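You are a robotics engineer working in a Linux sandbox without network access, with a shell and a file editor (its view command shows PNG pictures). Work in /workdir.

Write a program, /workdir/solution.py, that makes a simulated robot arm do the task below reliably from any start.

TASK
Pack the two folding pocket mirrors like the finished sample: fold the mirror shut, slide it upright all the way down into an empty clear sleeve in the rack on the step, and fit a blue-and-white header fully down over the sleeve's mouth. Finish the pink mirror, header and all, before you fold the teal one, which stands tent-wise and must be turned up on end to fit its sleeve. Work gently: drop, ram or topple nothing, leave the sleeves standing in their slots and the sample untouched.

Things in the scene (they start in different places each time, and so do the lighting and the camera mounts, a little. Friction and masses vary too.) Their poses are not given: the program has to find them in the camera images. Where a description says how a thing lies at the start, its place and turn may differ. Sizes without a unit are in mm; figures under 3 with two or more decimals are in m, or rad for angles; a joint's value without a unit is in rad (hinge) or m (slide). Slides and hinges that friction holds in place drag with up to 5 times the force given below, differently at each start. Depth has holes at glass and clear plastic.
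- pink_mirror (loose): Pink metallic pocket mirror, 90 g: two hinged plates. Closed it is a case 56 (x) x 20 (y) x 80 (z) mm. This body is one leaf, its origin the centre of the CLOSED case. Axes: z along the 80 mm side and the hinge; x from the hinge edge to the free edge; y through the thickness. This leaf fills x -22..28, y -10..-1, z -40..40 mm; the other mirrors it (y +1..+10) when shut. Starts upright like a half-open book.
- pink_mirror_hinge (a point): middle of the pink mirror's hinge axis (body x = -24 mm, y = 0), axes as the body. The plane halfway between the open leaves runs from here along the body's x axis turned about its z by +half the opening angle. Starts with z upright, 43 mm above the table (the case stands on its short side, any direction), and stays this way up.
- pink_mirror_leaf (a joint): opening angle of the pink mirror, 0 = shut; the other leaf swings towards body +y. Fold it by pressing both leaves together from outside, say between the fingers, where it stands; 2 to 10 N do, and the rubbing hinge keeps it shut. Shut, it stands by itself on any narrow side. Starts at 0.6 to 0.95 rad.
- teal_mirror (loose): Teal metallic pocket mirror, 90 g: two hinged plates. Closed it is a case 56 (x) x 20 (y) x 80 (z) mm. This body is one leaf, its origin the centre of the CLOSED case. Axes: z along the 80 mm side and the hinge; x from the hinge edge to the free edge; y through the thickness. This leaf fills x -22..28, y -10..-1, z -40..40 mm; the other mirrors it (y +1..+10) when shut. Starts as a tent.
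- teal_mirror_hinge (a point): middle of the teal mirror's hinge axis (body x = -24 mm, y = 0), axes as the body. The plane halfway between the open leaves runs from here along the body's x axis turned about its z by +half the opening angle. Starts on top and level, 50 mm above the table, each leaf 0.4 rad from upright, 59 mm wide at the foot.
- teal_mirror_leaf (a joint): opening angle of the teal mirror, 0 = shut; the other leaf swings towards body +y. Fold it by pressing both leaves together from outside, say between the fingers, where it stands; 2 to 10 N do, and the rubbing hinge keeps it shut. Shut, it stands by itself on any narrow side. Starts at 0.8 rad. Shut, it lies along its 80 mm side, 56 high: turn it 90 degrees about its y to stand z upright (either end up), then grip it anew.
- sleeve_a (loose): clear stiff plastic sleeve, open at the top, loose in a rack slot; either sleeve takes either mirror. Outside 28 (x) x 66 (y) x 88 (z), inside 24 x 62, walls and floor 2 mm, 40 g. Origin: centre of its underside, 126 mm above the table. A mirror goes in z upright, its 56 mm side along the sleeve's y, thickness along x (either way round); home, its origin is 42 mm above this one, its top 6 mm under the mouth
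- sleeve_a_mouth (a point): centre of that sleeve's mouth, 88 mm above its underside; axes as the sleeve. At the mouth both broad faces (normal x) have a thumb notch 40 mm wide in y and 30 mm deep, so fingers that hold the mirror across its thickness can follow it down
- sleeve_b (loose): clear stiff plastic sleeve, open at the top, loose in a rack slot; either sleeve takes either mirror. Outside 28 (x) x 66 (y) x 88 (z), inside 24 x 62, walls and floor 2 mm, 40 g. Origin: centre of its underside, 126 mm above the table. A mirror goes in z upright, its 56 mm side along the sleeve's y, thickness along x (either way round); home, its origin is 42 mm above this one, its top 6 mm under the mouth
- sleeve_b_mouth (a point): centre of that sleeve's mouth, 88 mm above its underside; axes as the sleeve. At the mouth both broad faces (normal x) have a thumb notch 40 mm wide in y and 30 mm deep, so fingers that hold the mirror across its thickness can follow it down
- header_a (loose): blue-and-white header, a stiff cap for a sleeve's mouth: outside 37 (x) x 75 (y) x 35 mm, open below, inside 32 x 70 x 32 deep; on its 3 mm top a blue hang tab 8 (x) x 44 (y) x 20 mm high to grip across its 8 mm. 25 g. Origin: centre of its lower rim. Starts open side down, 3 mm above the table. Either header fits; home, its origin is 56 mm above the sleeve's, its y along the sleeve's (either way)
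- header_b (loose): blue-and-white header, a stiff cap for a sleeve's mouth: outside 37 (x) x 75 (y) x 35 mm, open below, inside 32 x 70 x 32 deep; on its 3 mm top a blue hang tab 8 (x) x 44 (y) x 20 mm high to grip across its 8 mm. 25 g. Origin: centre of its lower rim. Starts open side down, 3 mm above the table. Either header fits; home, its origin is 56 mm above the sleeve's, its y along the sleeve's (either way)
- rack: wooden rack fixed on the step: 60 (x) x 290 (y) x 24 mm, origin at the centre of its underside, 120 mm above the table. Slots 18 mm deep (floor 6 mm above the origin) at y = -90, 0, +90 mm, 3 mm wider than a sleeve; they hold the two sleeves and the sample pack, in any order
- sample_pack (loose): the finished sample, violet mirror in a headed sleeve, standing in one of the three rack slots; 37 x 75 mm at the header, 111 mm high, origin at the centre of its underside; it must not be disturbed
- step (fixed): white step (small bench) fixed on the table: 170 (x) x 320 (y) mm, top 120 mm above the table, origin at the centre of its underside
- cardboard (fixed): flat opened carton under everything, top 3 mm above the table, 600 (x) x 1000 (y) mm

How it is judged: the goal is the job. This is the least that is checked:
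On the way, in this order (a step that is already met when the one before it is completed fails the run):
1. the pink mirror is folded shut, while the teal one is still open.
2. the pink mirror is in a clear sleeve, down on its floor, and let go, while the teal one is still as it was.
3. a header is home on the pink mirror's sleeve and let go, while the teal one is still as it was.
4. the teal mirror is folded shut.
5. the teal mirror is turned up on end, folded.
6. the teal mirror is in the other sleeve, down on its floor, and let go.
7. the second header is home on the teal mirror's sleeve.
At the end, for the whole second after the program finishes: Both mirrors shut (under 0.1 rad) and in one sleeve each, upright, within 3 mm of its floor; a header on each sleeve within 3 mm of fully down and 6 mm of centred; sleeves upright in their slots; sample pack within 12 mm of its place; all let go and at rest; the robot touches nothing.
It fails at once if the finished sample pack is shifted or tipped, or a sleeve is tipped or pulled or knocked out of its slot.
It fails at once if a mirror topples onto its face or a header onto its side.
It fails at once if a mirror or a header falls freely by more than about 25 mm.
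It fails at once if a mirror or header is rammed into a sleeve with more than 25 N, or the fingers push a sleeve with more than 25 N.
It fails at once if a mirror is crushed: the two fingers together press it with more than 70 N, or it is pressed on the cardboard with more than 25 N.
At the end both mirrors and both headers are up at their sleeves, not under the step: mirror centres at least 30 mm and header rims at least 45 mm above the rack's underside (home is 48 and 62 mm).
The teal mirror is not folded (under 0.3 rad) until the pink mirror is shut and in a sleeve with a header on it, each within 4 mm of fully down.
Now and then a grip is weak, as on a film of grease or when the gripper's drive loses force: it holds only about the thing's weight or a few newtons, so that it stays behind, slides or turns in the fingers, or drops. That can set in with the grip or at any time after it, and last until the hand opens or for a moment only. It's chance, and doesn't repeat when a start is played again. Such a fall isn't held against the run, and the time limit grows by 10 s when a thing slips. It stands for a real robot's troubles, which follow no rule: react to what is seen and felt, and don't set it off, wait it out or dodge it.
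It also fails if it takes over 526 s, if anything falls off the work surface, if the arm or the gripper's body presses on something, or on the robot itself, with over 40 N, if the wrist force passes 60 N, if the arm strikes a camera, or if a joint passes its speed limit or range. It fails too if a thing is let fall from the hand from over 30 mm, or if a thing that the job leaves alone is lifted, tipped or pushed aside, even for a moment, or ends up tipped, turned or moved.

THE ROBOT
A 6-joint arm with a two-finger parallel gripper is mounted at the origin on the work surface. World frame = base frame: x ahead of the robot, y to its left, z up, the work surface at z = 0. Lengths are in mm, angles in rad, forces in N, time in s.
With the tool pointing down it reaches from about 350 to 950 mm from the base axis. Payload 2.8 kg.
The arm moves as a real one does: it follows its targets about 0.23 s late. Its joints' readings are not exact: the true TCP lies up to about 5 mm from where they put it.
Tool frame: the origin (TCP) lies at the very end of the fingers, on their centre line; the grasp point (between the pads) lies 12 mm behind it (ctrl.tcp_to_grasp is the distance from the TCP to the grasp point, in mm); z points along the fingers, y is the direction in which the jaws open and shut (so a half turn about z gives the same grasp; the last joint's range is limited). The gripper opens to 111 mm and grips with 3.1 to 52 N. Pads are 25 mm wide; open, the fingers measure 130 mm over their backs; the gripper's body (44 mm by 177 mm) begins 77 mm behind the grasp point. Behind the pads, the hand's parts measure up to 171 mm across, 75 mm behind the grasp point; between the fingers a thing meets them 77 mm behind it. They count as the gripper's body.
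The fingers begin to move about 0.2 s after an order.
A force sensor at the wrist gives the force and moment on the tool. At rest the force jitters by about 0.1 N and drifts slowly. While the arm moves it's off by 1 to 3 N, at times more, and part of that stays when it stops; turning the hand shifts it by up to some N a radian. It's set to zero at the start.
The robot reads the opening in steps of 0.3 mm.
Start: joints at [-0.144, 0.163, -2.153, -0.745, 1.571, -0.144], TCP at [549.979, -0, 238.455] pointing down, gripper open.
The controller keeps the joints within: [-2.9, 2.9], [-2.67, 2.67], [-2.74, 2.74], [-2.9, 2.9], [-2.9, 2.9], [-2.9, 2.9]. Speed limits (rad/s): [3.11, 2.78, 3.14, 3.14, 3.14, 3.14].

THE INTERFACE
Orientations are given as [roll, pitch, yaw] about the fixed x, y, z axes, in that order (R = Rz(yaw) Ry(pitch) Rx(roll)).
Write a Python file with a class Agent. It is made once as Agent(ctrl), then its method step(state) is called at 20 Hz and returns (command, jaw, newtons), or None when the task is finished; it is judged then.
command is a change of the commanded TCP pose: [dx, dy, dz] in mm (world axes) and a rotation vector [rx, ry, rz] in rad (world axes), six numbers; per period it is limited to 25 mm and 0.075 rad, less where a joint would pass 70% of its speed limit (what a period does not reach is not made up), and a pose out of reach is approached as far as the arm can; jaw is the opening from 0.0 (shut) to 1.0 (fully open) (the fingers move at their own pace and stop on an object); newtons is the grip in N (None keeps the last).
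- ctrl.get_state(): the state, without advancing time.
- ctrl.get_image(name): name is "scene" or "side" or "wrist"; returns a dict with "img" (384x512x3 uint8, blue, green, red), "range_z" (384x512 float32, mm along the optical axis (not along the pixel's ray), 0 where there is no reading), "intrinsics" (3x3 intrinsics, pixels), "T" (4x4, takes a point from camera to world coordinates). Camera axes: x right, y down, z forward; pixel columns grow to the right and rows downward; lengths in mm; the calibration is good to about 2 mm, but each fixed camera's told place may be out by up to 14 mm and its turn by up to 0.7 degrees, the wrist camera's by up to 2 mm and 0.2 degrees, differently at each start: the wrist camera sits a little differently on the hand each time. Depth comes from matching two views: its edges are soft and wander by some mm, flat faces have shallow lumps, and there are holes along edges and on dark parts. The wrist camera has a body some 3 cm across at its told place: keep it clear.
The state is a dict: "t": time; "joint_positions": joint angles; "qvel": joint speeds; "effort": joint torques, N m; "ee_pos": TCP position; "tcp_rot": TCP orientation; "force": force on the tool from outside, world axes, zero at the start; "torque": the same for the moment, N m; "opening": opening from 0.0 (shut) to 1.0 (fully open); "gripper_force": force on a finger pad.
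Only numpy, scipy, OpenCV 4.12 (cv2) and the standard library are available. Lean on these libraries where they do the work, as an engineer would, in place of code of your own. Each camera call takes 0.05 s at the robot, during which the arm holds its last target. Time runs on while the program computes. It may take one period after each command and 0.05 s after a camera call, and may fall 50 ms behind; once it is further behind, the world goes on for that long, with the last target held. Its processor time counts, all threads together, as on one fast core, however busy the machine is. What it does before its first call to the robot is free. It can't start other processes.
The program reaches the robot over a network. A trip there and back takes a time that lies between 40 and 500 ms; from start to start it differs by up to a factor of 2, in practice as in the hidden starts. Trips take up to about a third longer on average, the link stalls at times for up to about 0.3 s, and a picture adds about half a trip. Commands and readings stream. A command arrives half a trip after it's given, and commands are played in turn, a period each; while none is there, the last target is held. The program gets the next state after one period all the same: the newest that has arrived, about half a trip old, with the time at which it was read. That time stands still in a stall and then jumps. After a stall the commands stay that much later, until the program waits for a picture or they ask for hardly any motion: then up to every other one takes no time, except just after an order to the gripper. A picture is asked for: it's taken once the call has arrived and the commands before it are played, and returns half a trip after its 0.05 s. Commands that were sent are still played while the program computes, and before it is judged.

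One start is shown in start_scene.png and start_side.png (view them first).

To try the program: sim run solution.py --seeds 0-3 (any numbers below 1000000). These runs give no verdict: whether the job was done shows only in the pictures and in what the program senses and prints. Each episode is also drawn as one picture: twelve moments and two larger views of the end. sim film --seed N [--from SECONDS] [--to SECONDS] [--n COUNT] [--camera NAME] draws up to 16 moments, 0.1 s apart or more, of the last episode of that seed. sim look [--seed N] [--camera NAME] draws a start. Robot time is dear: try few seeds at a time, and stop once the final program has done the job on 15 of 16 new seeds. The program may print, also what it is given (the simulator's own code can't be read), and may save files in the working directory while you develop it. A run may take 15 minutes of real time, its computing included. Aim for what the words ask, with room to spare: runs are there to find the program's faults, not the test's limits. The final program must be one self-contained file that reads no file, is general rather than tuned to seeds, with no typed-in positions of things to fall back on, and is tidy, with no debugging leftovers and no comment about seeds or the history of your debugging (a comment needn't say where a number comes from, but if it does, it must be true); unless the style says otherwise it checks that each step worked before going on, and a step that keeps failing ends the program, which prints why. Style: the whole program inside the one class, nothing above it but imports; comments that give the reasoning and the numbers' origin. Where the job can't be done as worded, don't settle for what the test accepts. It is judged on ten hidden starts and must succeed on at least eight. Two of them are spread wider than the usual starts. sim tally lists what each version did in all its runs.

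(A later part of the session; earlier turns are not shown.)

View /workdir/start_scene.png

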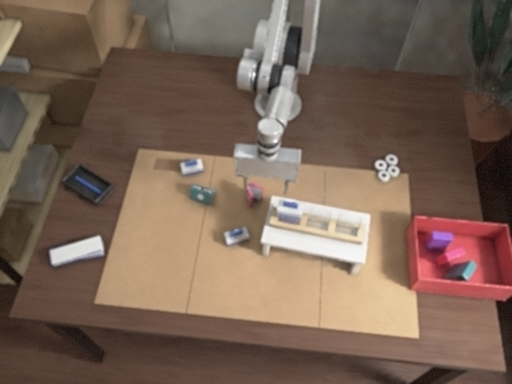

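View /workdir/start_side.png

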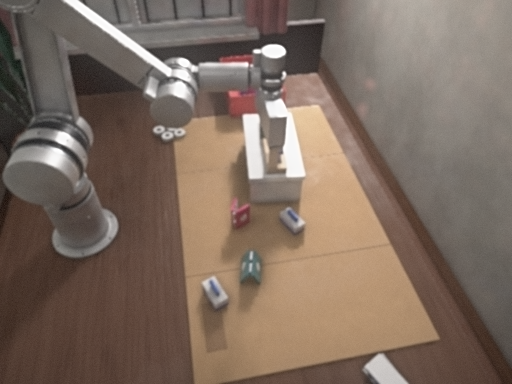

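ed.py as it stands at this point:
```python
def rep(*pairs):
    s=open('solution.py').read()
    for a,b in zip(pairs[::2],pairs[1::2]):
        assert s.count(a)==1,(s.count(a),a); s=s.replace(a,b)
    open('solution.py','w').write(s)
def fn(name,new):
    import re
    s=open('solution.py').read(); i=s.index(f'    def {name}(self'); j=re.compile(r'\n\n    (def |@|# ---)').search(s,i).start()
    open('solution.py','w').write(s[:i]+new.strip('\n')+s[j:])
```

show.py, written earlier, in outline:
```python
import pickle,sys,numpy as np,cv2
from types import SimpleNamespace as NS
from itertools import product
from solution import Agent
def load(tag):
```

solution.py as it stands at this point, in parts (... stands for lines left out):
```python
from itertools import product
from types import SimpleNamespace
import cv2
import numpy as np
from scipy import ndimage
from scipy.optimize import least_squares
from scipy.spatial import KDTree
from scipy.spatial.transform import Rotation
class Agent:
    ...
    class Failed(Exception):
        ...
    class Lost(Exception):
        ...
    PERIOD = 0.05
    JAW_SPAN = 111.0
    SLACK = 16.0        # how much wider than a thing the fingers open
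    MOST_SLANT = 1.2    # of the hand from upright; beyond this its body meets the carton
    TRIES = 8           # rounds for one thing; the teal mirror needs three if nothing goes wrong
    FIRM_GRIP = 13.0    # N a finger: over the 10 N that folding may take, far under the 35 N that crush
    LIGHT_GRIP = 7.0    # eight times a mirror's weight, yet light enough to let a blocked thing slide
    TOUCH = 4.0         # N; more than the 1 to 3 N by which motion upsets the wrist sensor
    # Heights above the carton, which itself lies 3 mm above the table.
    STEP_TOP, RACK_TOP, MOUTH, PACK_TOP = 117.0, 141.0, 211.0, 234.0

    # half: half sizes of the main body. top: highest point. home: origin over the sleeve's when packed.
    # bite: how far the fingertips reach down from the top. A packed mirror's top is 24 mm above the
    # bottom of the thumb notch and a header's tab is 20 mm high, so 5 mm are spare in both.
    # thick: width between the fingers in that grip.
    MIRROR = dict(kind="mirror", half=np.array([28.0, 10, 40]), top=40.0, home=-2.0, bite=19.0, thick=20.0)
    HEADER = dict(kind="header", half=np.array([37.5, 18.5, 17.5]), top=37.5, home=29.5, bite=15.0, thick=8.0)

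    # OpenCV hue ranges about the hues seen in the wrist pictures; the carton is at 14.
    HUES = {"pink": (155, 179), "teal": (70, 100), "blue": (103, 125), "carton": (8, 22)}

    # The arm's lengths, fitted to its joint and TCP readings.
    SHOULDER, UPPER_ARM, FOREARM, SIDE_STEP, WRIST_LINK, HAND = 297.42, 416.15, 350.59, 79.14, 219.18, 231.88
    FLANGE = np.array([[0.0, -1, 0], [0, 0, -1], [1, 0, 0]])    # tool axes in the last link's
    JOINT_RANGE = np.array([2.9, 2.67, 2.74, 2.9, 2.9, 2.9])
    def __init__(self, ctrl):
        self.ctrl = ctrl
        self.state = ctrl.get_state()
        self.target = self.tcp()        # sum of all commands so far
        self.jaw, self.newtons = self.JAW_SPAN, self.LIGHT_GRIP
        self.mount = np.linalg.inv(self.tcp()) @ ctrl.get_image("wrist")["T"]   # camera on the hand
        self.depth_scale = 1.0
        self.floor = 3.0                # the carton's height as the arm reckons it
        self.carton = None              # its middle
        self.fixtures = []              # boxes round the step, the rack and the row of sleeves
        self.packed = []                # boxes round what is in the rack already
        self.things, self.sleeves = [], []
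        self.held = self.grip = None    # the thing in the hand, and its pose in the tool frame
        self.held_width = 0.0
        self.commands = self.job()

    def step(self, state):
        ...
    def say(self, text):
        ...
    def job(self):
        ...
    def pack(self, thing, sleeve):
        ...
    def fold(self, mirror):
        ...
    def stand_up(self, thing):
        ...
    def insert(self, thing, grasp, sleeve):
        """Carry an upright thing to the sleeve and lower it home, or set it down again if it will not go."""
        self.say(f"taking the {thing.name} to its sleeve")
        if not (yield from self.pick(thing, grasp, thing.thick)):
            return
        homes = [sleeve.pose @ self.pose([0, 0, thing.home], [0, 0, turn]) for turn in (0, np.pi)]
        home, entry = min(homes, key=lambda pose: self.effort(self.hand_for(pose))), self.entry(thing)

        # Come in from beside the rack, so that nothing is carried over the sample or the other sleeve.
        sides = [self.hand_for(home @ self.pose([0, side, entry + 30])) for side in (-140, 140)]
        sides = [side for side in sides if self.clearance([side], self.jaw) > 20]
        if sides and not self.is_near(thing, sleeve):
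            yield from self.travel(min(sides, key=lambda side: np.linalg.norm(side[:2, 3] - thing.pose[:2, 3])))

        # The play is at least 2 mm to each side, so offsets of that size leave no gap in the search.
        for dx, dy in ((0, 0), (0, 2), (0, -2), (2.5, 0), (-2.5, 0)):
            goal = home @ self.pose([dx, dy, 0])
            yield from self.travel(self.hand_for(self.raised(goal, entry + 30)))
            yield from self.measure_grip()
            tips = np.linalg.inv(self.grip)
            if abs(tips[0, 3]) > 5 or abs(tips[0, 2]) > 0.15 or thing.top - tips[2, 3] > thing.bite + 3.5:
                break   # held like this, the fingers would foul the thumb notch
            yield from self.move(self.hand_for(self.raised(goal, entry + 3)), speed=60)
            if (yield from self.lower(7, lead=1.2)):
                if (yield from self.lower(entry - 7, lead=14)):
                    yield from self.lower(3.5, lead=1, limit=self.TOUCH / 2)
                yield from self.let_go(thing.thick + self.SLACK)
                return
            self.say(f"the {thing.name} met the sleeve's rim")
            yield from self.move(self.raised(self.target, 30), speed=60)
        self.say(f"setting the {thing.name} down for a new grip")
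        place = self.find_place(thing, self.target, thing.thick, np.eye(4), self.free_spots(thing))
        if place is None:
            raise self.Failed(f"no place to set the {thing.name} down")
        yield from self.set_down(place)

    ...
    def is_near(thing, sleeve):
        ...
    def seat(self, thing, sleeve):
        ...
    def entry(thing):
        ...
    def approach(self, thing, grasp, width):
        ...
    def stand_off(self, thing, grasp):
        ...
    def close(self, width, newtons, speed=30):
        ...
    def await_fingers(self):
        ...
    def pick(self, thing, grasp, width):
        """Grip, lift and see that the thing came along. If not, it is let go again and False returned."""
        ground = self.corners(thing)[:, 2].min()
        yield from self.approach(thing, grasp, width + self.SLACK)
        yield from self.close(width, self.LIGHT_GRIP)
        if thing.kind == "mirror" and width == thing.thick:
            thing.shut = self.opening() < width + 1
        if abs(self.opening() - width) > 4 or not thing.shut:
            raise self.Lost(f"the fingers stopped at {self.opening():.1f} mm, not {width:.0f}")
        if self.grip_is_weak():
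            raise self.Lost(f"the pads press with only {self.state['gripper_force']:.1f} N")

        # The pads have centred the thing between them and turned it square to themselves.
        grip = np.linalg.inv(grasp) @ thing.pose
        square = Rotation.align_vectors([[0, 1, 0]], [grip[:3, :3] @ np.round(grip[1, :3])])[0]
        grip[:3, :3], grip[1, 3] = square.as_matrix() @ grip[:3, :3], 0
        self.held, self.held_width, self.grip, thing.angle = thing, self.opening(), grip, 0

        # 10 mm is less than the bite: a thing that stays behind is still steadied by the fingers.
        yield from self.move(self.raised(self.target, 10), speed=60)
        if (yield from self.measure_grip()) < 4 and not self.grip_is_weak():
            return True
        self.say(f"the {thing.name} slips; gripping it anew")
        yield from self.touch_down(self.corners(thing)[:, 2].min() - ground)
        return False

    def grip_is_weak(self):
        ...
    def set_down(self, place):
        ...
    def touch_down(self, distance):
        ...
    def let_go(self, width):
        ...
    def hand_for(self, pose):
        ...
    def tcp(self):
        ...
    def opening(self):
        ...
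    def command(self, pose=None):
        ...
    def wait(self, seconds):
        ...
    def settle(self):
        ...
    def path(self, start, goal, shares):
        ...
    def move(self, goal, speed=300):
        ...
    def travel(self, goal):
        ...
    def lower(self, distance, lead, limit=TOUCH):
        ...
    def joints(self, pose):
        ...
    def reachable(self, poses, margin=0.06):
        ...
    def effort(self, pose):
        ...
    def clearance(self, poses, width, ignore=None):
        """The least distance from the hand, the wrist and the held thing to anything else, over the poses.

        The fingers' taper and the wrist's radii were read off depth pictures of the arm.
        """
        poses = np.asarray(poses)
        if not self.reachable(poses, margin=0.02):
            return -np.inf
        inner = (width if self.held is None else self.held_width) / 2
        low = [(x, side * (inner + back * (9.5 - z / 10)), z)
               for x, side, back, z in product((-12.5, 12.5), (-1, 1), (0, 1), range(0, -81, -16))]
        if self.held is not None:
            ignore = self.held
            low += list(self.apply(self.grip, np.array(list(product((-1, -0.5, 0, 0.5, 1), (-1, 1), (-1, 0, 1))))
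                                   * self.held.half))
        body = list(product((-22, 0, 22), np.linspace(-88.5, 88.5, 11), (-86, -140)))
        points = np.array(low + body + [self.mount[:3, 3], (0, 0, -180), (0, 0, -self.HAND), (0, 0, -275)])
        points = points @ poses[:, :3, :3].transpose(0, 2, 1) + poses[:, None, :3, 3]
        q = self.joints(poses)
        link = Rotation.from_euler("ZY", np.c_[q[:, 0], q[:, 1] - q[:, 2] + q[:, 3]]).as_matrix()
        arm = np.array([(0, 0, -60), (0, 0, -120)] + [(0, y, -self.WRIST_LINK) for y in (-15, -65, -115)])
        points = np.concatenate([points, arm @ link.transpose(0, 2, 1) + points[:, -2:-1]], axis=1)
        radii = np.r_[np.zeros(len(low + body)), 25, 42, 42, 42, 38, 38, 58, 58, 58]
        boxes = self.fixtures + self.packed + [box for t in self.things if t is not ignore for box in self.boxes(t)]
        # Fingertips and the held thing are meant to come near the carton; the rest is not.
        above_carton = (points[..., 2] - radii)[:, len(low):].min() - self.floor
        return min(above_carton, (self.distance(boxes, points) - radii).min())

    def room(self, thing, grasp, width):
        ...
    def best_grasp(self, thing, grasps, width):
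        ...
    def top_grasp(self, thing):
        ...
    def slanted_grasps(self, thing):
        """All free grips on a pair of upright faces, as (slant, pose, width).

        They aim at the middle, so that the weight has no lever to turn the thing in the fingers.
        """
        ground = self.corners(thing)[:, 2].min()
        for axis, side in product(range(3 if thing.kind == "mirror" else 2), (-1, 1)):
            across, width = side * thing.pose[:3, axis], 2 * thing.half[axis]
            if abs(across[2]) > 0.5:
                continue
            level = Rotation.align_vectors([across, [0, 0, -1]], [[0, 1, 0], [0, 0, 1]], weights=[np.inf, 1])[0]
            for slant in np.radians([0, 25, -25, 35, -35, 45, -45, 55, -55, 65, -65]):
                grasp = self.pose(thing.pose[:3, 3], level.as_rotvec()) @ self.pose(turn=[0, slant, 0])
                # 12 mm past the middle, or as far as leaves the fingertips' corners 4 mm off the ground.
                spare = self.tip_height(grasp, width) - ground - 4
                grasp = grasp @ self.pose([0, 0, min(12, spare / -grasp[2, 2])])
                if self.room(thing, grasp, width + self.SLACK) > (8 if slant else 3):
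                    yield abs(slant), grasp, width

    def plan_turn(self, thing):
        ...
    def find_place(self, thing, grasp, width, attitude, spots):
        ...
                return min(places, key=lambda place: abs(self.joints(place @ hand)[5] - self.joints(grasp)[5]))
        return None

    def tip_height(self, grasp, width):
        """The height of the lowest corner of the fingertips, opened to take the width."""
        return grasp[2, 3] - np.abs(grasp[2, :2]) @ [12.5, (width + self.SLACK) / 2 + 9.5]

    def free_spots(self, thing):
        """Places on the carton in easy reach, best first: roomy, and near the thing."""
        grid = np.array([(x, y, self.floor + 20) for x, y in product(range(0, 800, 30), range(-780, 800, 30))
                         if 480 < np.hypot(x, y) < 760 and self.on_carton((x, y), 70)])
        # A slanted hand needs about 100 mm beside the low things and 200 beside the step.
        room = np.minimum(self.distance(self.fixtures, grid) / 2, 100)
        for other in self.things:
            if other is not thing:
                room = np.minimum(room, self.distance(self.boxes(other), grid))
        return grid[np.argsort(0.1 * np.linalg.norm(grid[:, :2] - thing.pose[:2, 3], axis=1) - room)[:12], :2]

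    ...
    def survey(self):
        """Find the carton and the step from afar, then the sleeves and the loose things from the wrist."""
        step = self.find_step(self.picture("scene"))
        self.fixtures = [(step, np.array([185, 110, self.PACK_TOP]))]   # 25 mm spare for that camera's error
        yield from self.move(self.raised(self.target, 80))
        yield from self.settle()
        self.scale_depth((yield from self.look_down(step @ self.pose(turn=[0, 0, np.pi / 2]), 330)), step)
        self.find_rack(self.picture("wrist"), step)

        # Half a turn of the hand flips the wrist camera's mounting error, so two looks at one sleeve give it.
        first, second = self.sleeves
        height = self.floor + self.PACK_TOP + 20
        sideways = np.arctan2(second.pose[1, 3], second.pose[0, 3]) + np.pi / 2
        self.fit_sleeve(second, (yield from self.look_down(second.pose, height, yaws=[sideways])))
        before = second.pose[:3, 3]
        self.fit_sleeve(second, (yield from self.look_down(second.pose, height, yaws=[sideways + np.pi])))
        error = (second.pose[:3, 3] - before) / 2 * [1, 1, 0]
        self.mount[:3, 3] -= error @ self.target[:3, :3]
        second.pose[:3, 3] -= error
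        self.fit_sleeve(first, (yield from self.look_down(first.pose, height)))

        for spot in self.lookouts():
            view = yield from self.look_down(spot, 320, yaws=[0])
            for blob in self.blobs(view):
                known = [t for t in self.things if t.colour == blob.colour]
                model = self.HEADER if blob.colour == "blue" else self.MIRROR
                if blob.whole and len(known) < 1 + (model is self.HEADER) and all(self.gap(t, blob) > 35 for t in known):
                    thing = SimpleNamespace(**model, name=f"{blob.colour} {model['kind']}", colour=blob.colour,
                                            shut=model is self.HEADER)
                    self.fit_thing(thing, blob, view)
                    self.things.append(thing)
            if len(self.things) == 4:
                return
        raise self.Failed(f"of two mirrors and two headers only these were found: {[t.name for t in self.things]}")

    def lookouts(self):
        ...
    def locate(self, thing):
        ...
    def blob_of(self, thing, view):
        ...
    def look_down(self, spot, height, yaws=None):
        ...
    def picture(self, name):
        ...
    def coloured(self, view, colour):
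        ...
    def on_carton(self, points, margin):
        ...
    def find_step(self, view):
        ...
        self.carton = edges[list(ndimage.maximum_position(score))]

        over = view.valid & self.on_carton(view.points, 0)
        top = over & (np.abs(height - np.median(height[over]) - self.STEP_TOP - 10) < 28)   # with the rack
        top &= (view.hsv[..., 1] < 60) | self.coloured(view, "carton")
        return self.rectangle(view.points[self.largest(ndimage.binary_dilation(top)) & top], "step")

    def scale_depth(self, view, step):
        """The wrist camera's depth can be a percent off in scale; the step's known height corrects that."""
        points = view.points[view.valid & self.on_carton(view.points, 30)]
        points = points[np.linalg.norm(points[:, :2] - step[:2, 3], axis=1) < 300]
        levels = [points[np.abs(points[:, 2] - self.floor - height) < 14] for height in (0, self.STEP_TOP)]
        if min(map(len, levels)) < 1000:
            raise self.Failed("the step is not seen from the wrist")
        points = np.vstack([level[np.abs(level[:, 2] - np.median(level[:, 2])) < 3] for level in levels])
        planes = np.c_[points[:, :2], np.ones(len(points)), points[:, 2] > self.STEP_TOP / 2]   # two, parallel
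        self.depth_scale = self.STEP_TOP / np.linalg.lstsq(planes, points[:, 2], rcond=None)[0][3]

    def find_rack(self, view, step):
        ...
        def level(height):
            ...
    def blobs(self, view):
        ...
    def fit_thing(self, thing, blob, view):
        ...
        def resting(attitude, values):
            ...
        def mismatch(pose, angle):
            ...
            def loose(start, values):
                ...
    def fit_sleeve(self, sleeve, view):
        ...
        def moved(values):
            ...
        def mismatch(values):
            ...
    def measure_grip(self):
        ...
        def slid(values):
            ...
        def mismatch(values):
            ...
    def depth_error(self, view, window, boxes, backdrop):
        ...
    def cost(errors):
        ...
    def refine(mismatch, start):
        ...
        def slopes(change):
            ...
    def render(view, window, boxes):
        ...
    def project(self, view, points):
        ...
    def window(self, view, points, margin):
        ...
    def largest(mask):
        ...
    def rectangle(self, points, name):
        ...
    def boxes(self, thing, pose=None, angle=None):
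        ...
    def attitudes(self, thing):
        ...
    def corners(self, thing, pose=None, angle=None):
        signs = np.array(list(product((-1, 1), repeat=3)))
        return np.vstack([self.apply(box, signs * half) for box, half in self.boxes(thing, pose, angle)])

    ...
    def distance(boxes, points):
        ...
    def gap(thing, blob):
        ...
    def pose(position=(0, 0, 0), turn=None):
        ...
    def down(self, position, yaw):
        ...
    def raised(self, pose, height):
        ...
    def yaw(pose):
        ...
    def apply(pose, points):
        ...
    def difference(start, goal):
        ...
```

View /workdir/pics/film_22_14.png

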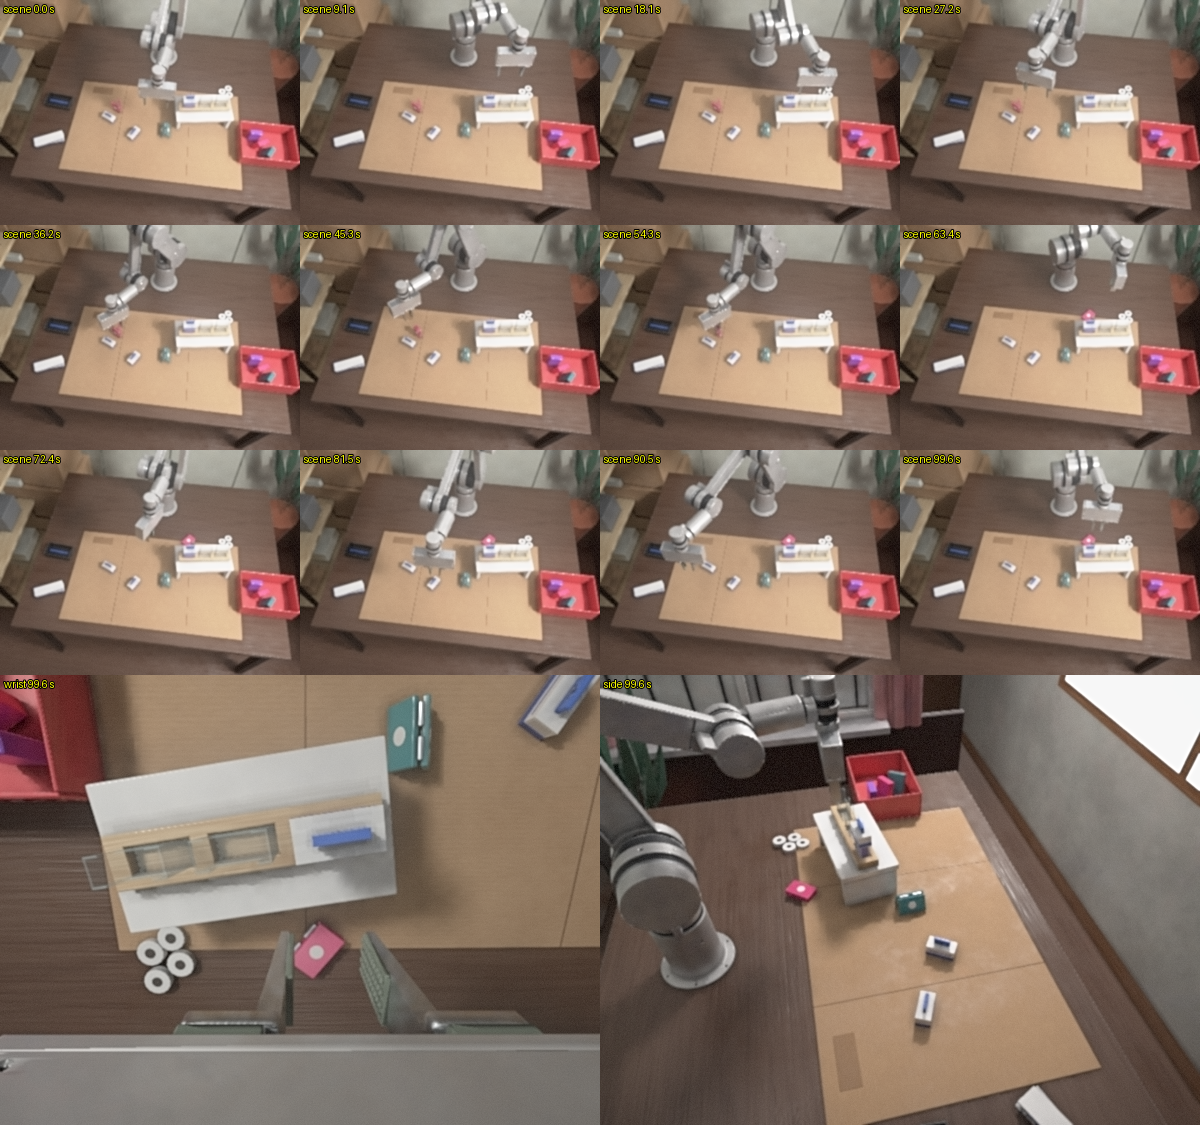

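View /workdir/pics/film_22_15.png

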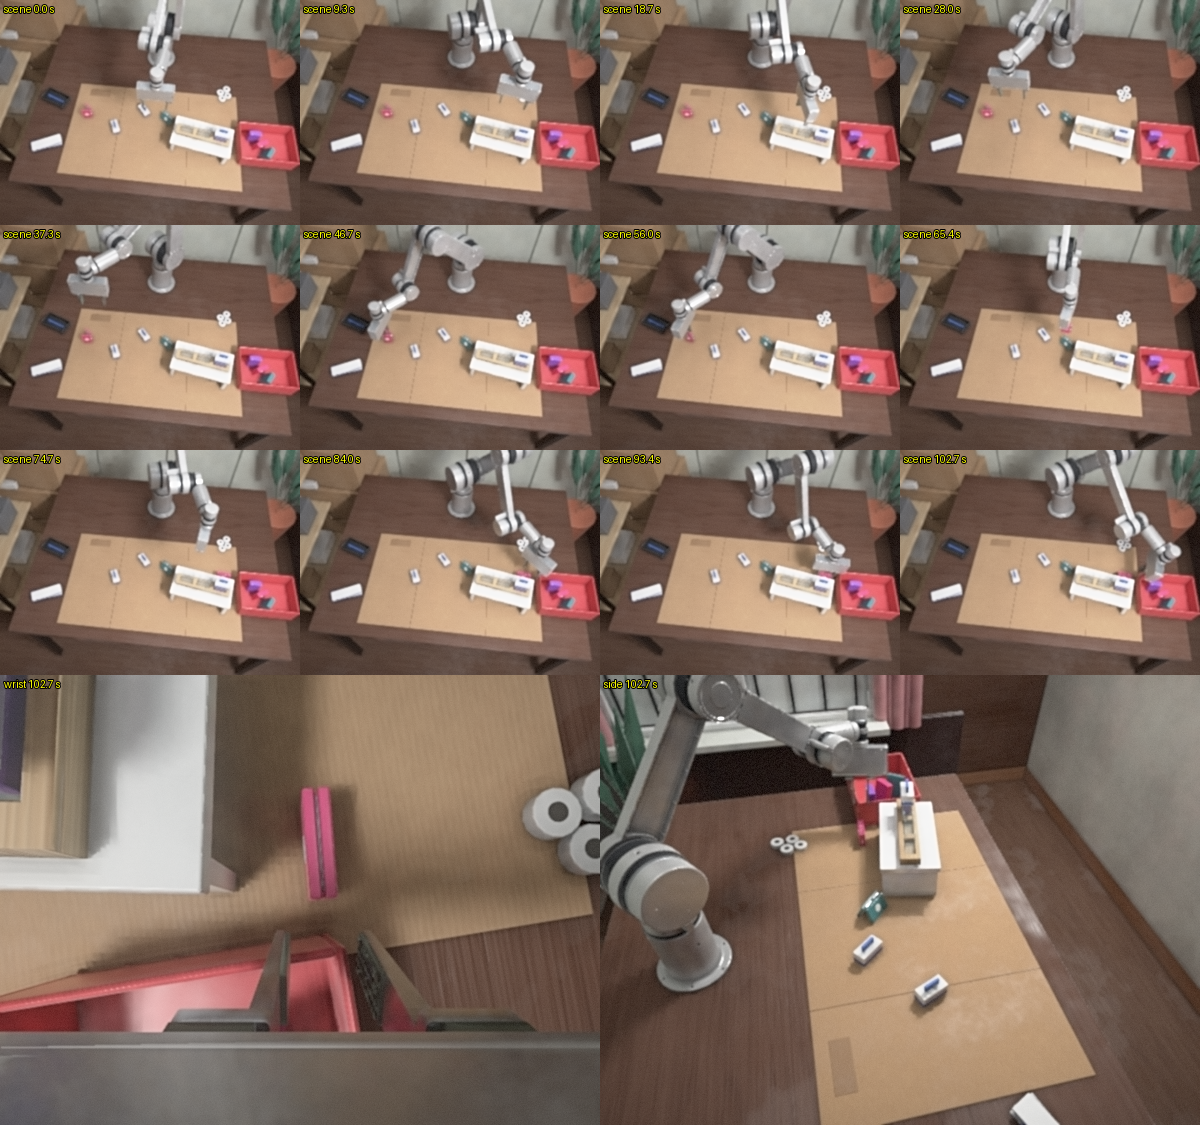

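```bash
cd /workdir; sed -n '/tag 132768/,/Trace/p' o.txt | awk '$1>140' | cut -c1-130; python3 - <<'E'
from ed import *
rep('''        # Come in from beside the rack, so that nothing is carried over the sample or the other sleeve.
''','''        # Come in from beside the rack, not along it over the sample, and over ground that is in easy reach.
''','''if self.clearance([side], self.jaw) > 20]''','''if self.is_handy(side[:2, 3]) and self.clearance([side], self.jaw) > 20]''',
'''                         if 480 < np.hypot(x, y) < 760 and self.on_carton((x, y), 70)])''','''                         if self.is_handy((x, y))])''',
'''    def free_spots(self''','''    def is_handy(self, point):
        """Well inside the carton, and inside the ring in which the hand gets down to it, slanted too."""
        return 470 < np.hypot(*point) < 800 and self.on_carton(point, 70)

    def free_spots(self''',
'''    MIRROR = dict(kind="mirror", half=np.array([28.0, 10, 40]), top=40.0, home=-2.0, bite=19.0, thick=20.0)
    HEADER = dict(kind="header", half=np.array([37.5, 18.5, 17.5]), top=37.5, home=29.5, bite=15.0, thick=8.0)
''','''    # widths, middle: the same for other grips, by axis, and their centre. Across a mirror's x the pads
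    # pass the hinge's barrel and were measured to stop at 51 mm, on the leaves.
    MIRROR = dict(kind="mirror", half=np.array([28.0, 10, 40]), top=40.0, home=-2.0, bite=19.0, thick=20.0,
                  widths=(51, 20, 80), middle=(2.5, 0, 0))
    HEADER = dict(kind="header", half=np.array([37.5, 18.5, 17.5]), top=37.5, home=29.5, bite=15.0, thick=8.0,
                  widths=(75, 37), middle=(0, 0, 0))
''','''        for axis, side in product(range(3 if thing.kind == "mirror" else 2), (-1, 1)):
            across, width = side * thing.pose[:3, axis], 2 * thing.half[axis]
''','''        middle = self.apply(thing.pose, thing.middle)
        for (axis, width), side in product(enumerate(thing.widths), (-1, 1)):
            across = side * thing.pose[:3, axis]
''','self.pose(thing.pose[:3, 3], level.as_rotvec())','self.pose(middle, level.as_rotvec())',
'''        grip[:3, :3], grip[1, 3] = square.as_matrix() @ grip[:3, :3], 0
''','''        grip[:3, :3] = square.as_matrix() @ grip[:3, :3]
        grip[1, 3] -= self.apply(grip, thing.middle)[1]
''','''        signs = np.array(list(product((-1, 1), repeat=3)))
        return np.vstack([self.apply(box, signs * half) for box, half in self.boxes(thing, pose, angle)])''',
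'''        """The corners on which the thing can rest; a mirror was seen not to rest on its hinge."""
        signs = np.array(list(product((-1, 1), repeat=3)))
        boxes = self.boxes(thing, pose, angle)[1 if thing.kind == "mirror" else 0:]
        return np.vstack([self.apply(box, signs * half) for box, half in boxes])''',
'''        step = self.find_step(self.picture("scene"))
''','''        scene = self.picture("scene")
        step = self.find_step(scene)
''','''            if len(self.things) == 4:
''','''            if len(self.things) == 4:
                self.clutter = list(self.find_clutter(scene))
''','self.fixtures + self.packed + [box for t in self.things if t is not ignore for box in self.boxes(t)]',
'''self.fixtures + self.packed + self.clutter
        boxes += [box for thing in self.things if thing is not ignore for box in self.boxes(thing)]''',
'''        self.things, self.sleeves =''','''        self.clutter = []               # boxes round whatever else stands about
        self.things, self.sleeves =''','self.distance(self.fixtures, grid) / 2','self.distance(self.fixtures + self.clutter, grid) / 2',
'''    def scale_depth(self''','''    def find_clutter(self, view):
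        """Boxes round what stands at the carton's edge or beyond, with 15 mm spare for the camera's error."""
        height = view.points[..., 2] - np.median(view.points[view.valid & self.on_carton(view.points, 0)][:, 2])
        raised = view.valid & (height > 18) & (height < 200) & self.on_carton(view.points, -150)
        raised &= (self.distance(self.fixtures, view.points) > 30) & ~self.on_carton(view.points, 100)
        labels, count = ndimage.label(ndimage.binary_opening(raised))
        for label in range(1, count + 1):
            points = view.points[labels == label]
            if len(points) >= 30 and not self.on_carton(points, 10).all():
                pose = self.rectangle(points, "clutter")
                reach = np.abs(self.apply(np.linalg.inv(pose), points)[:, :2]).max(axis=0)
                box = pose, np.r_[reach, self.floor + np.percentile(height[labels == label], 98)] + 15
                if all(self.distance([box], thing.pose[:3, 3]) > 0 for thing in self.things):
                    yield box

    def scale_depth(self''','TRIES = 8 ','TRIES = 10')
E
cat > st.py <<'E'
from show import *
import glob
from scipy.spatial.distance import pdist
for f in glob.glob('d/1*.pk'):
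  try:R=load(f[2:-3])
  except Exception: continue
  r=next((r for r in R if len(r['things'])==4),None)
  if r is None: continue
  A.find_step(R[0]['view']);A.floor=r['floor'];A.fixtures=r['fix'];A.things=r['things'];P=np.array([t.pose[:3,3] for t in A.things])
  print(f,'step',r['fix'][0][0][:2,3].round(),'d',A.distance(r['fix'][:1],P).min().round(),'pair',pdist(P[:,:2]).min().round(),'r',np.hypot(*P[:,:2].T).round(),[(*p[:2,3].astype(int).tolist(),*h.astype(int).tolist()) for p,h in A.find_clutter(R[0]['view'])])
E
python3 st.py
```

```text
    tag 132768
     142.1 s     grip dx 0.35 dz -0.14 pitch 0.007 mis 0.105 open 7.9 F 7.0
     143.1 s  INJECT drop blue header near [ 692.12 -104.83  103.37]
     144.1 s  blue header: it slipped out of the fingers
     151.2 s     fit blue header [687.59 -97.98  24.81] up [0. 0. 1.] yaw 0.83 ang 0.00 stray 0.04 mis 0.126
     154.3 s     fit blue header [687.18 -98.93  24.51] up [0. 0. 1.] yaw 0.83 ang 0.00 stray 0.04 mis 0.105
     154.3 s  taking the blue header to its sleeve
     162.1 s     grip dx 0.56 dz 0.11 pitch 0.010 mis 0.088 open 7.9 F 7.0
     168.7 s     grip dx -0.52 dz -0.24 pitch 0.032 mis 0.339 open 7.9 F 7.0
     174.7 s     lower 7.0 free Fspan [1.31 1.16 1.38]
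     176.5 s     lower 25.0 free Fspan [1.28 1.07 1.06]
     179.3 s     lower 3.5 FELT Fspan [0.8  0.84 2.52]
     184.1 s  the blue header is 0.1 mm above home
     188.6 s     fit teal mirror [ 405.22 -127.12   29.67] up [-1.  0.  0.] yaw -2.59 ang 0.79 stray 0.04 mis 0.156
     188.6 s  folding the teal mirror, open by 0.79 rad
     196.8 s  pressed to 19.9 mm
     204.9 s     fit teal mirror [ 405.33 -126.51   33.88] up [-1.  0.  0.] yaw 0.55 ang 0.06 stray 0.03 mis 0.184
    Traceback (most recent call last):
d/131958.pk step [520. 234.] d 94.0 pair 130.0 r [484. 555. 616. 616.] [(608, 555, 141, 101, 110), (723, -592, 93, 46, 61), (617, 594, 54, 36, 110)]
d/130100.pk step [612. 198.] d 96.0 pair 115.0 r [483. 561. 668. 624.] [(247, 451, 59, 33, 56), (590, 566, 153, 98, 112), (695, -557, 67, 41, 54), (606, 609, 56, 29, 117)]
d/131115.pk step [601. 283.] d 176.0 pair 114.0 r [640. 589. 506. 571.] [(530, 558, 97, 73, 103), (721, -603, 92, 45, 57), (589, 488, 45, 22, 93), (611, 594, 57, 36, 105), (682, 549, 98, 64, 102)]
d/130031.pk step [633. 274.] d 65.0 pair 152.0 r [621. 491. 454. 648.] [(609, 564, 143, 101, 115), (717, -580, 89, 41, 54)]
d/130406.pk step [577. 184.] d 154.0 pair 128.0 r [676. 519. 613. 438.] [(616, 575, 149, 99, 104), (727, -573, 92, 44, 49)]
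d/131748.pk step [458. 269.] d 64.0 pair 81.0 r [638. 590. 611. 530.] [(231, 455, 31, 26, 52), (589, 571, 157, 103, 114), (727, -576, 89, 41, 50)]
d/132134.pk step [630. 213.] d 135.0 pair 82.0 r [627. 632. 552. 451.] [(547, 541, 122, 76, 104), (713, -588, 91, 49, 58), (614, 604, 53, 35, 108), (688, 567, 98, 65, 104)]
d/129428.pk step [588. 264.] d 65.0 pair 175.0 r [663. 540. 560. 470.] [(586, 545, 151, 99, 105), (709, -601, 92, 47, 58), (603, 592, 55, 31, 108)]
d/131629.pk step [623. 165.] d 147.0 pair 105.0 r [689. 619. 635. 473.] [(586, 556, 154, 98, 105), (713, -590, 95, 45, 54), (604, 601, 51, 34, 112)]
d/129311.pk step [459. 283.] d 61.0 pair 144.0 r [674. 562. 533. 561.] [(584, 569, 156, 98, 112), (701, -584, 91, 45, 54)]
d/133891.pk step [547. 293.] d 152.0 pair 125.0 r [672. 514. 580. 421.] [(564, 557, 88, 63, 103), (735, -603, 94, 47, 57), (639, 593, 52, 37, 105), (689, 548, 99, 81, 102)]
d/131775.pk step [597. 165.] d 89.0 pair 142.0 r [465. 551. 614. 695.] [(594, 574, 154, 100, 116), (696, -537, 52, 42, 53), (605, 627, 63, 36, 116), (745, -622, 38, 33, 51)]
d/130726.pk step [652. 240.] d 209.0 pair 99.0 r [541. 610. 645. 446.] [(293, 441, 29, 26, 50), (605, 562, 154, 102, 112), (710, -534, 35, 34, 51), (738, -602, 69, 36, 51)]
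d/130366.pk step [584. 282.] d 215.0 pair 111.0 r [690. 704. 638. 493.] [(540, 561, 128, 85, 105), (710, -580, 87, 41, 52), (608, 625, 60, 33, 116), (677, 575, 100, 68, 108)]
d/130605.pk step [465. 234.] d 72.0 pair 156.0 r [675. 626. 521. 460.] [(616, 557, 139, 96, 111), (697, -543, 44, 26, 50), (730, -611, 71, 46, 62), (625, 599, 51, 35, 108)]
d/131796.pk step [514. 173.] d 95.0 pair 95.0 r [710. 501. 531. 471.] [(613, 561, 144, 103, 108), (627, 607, 54, 31, 113), (733, -588, 87, 46, 55)]
```

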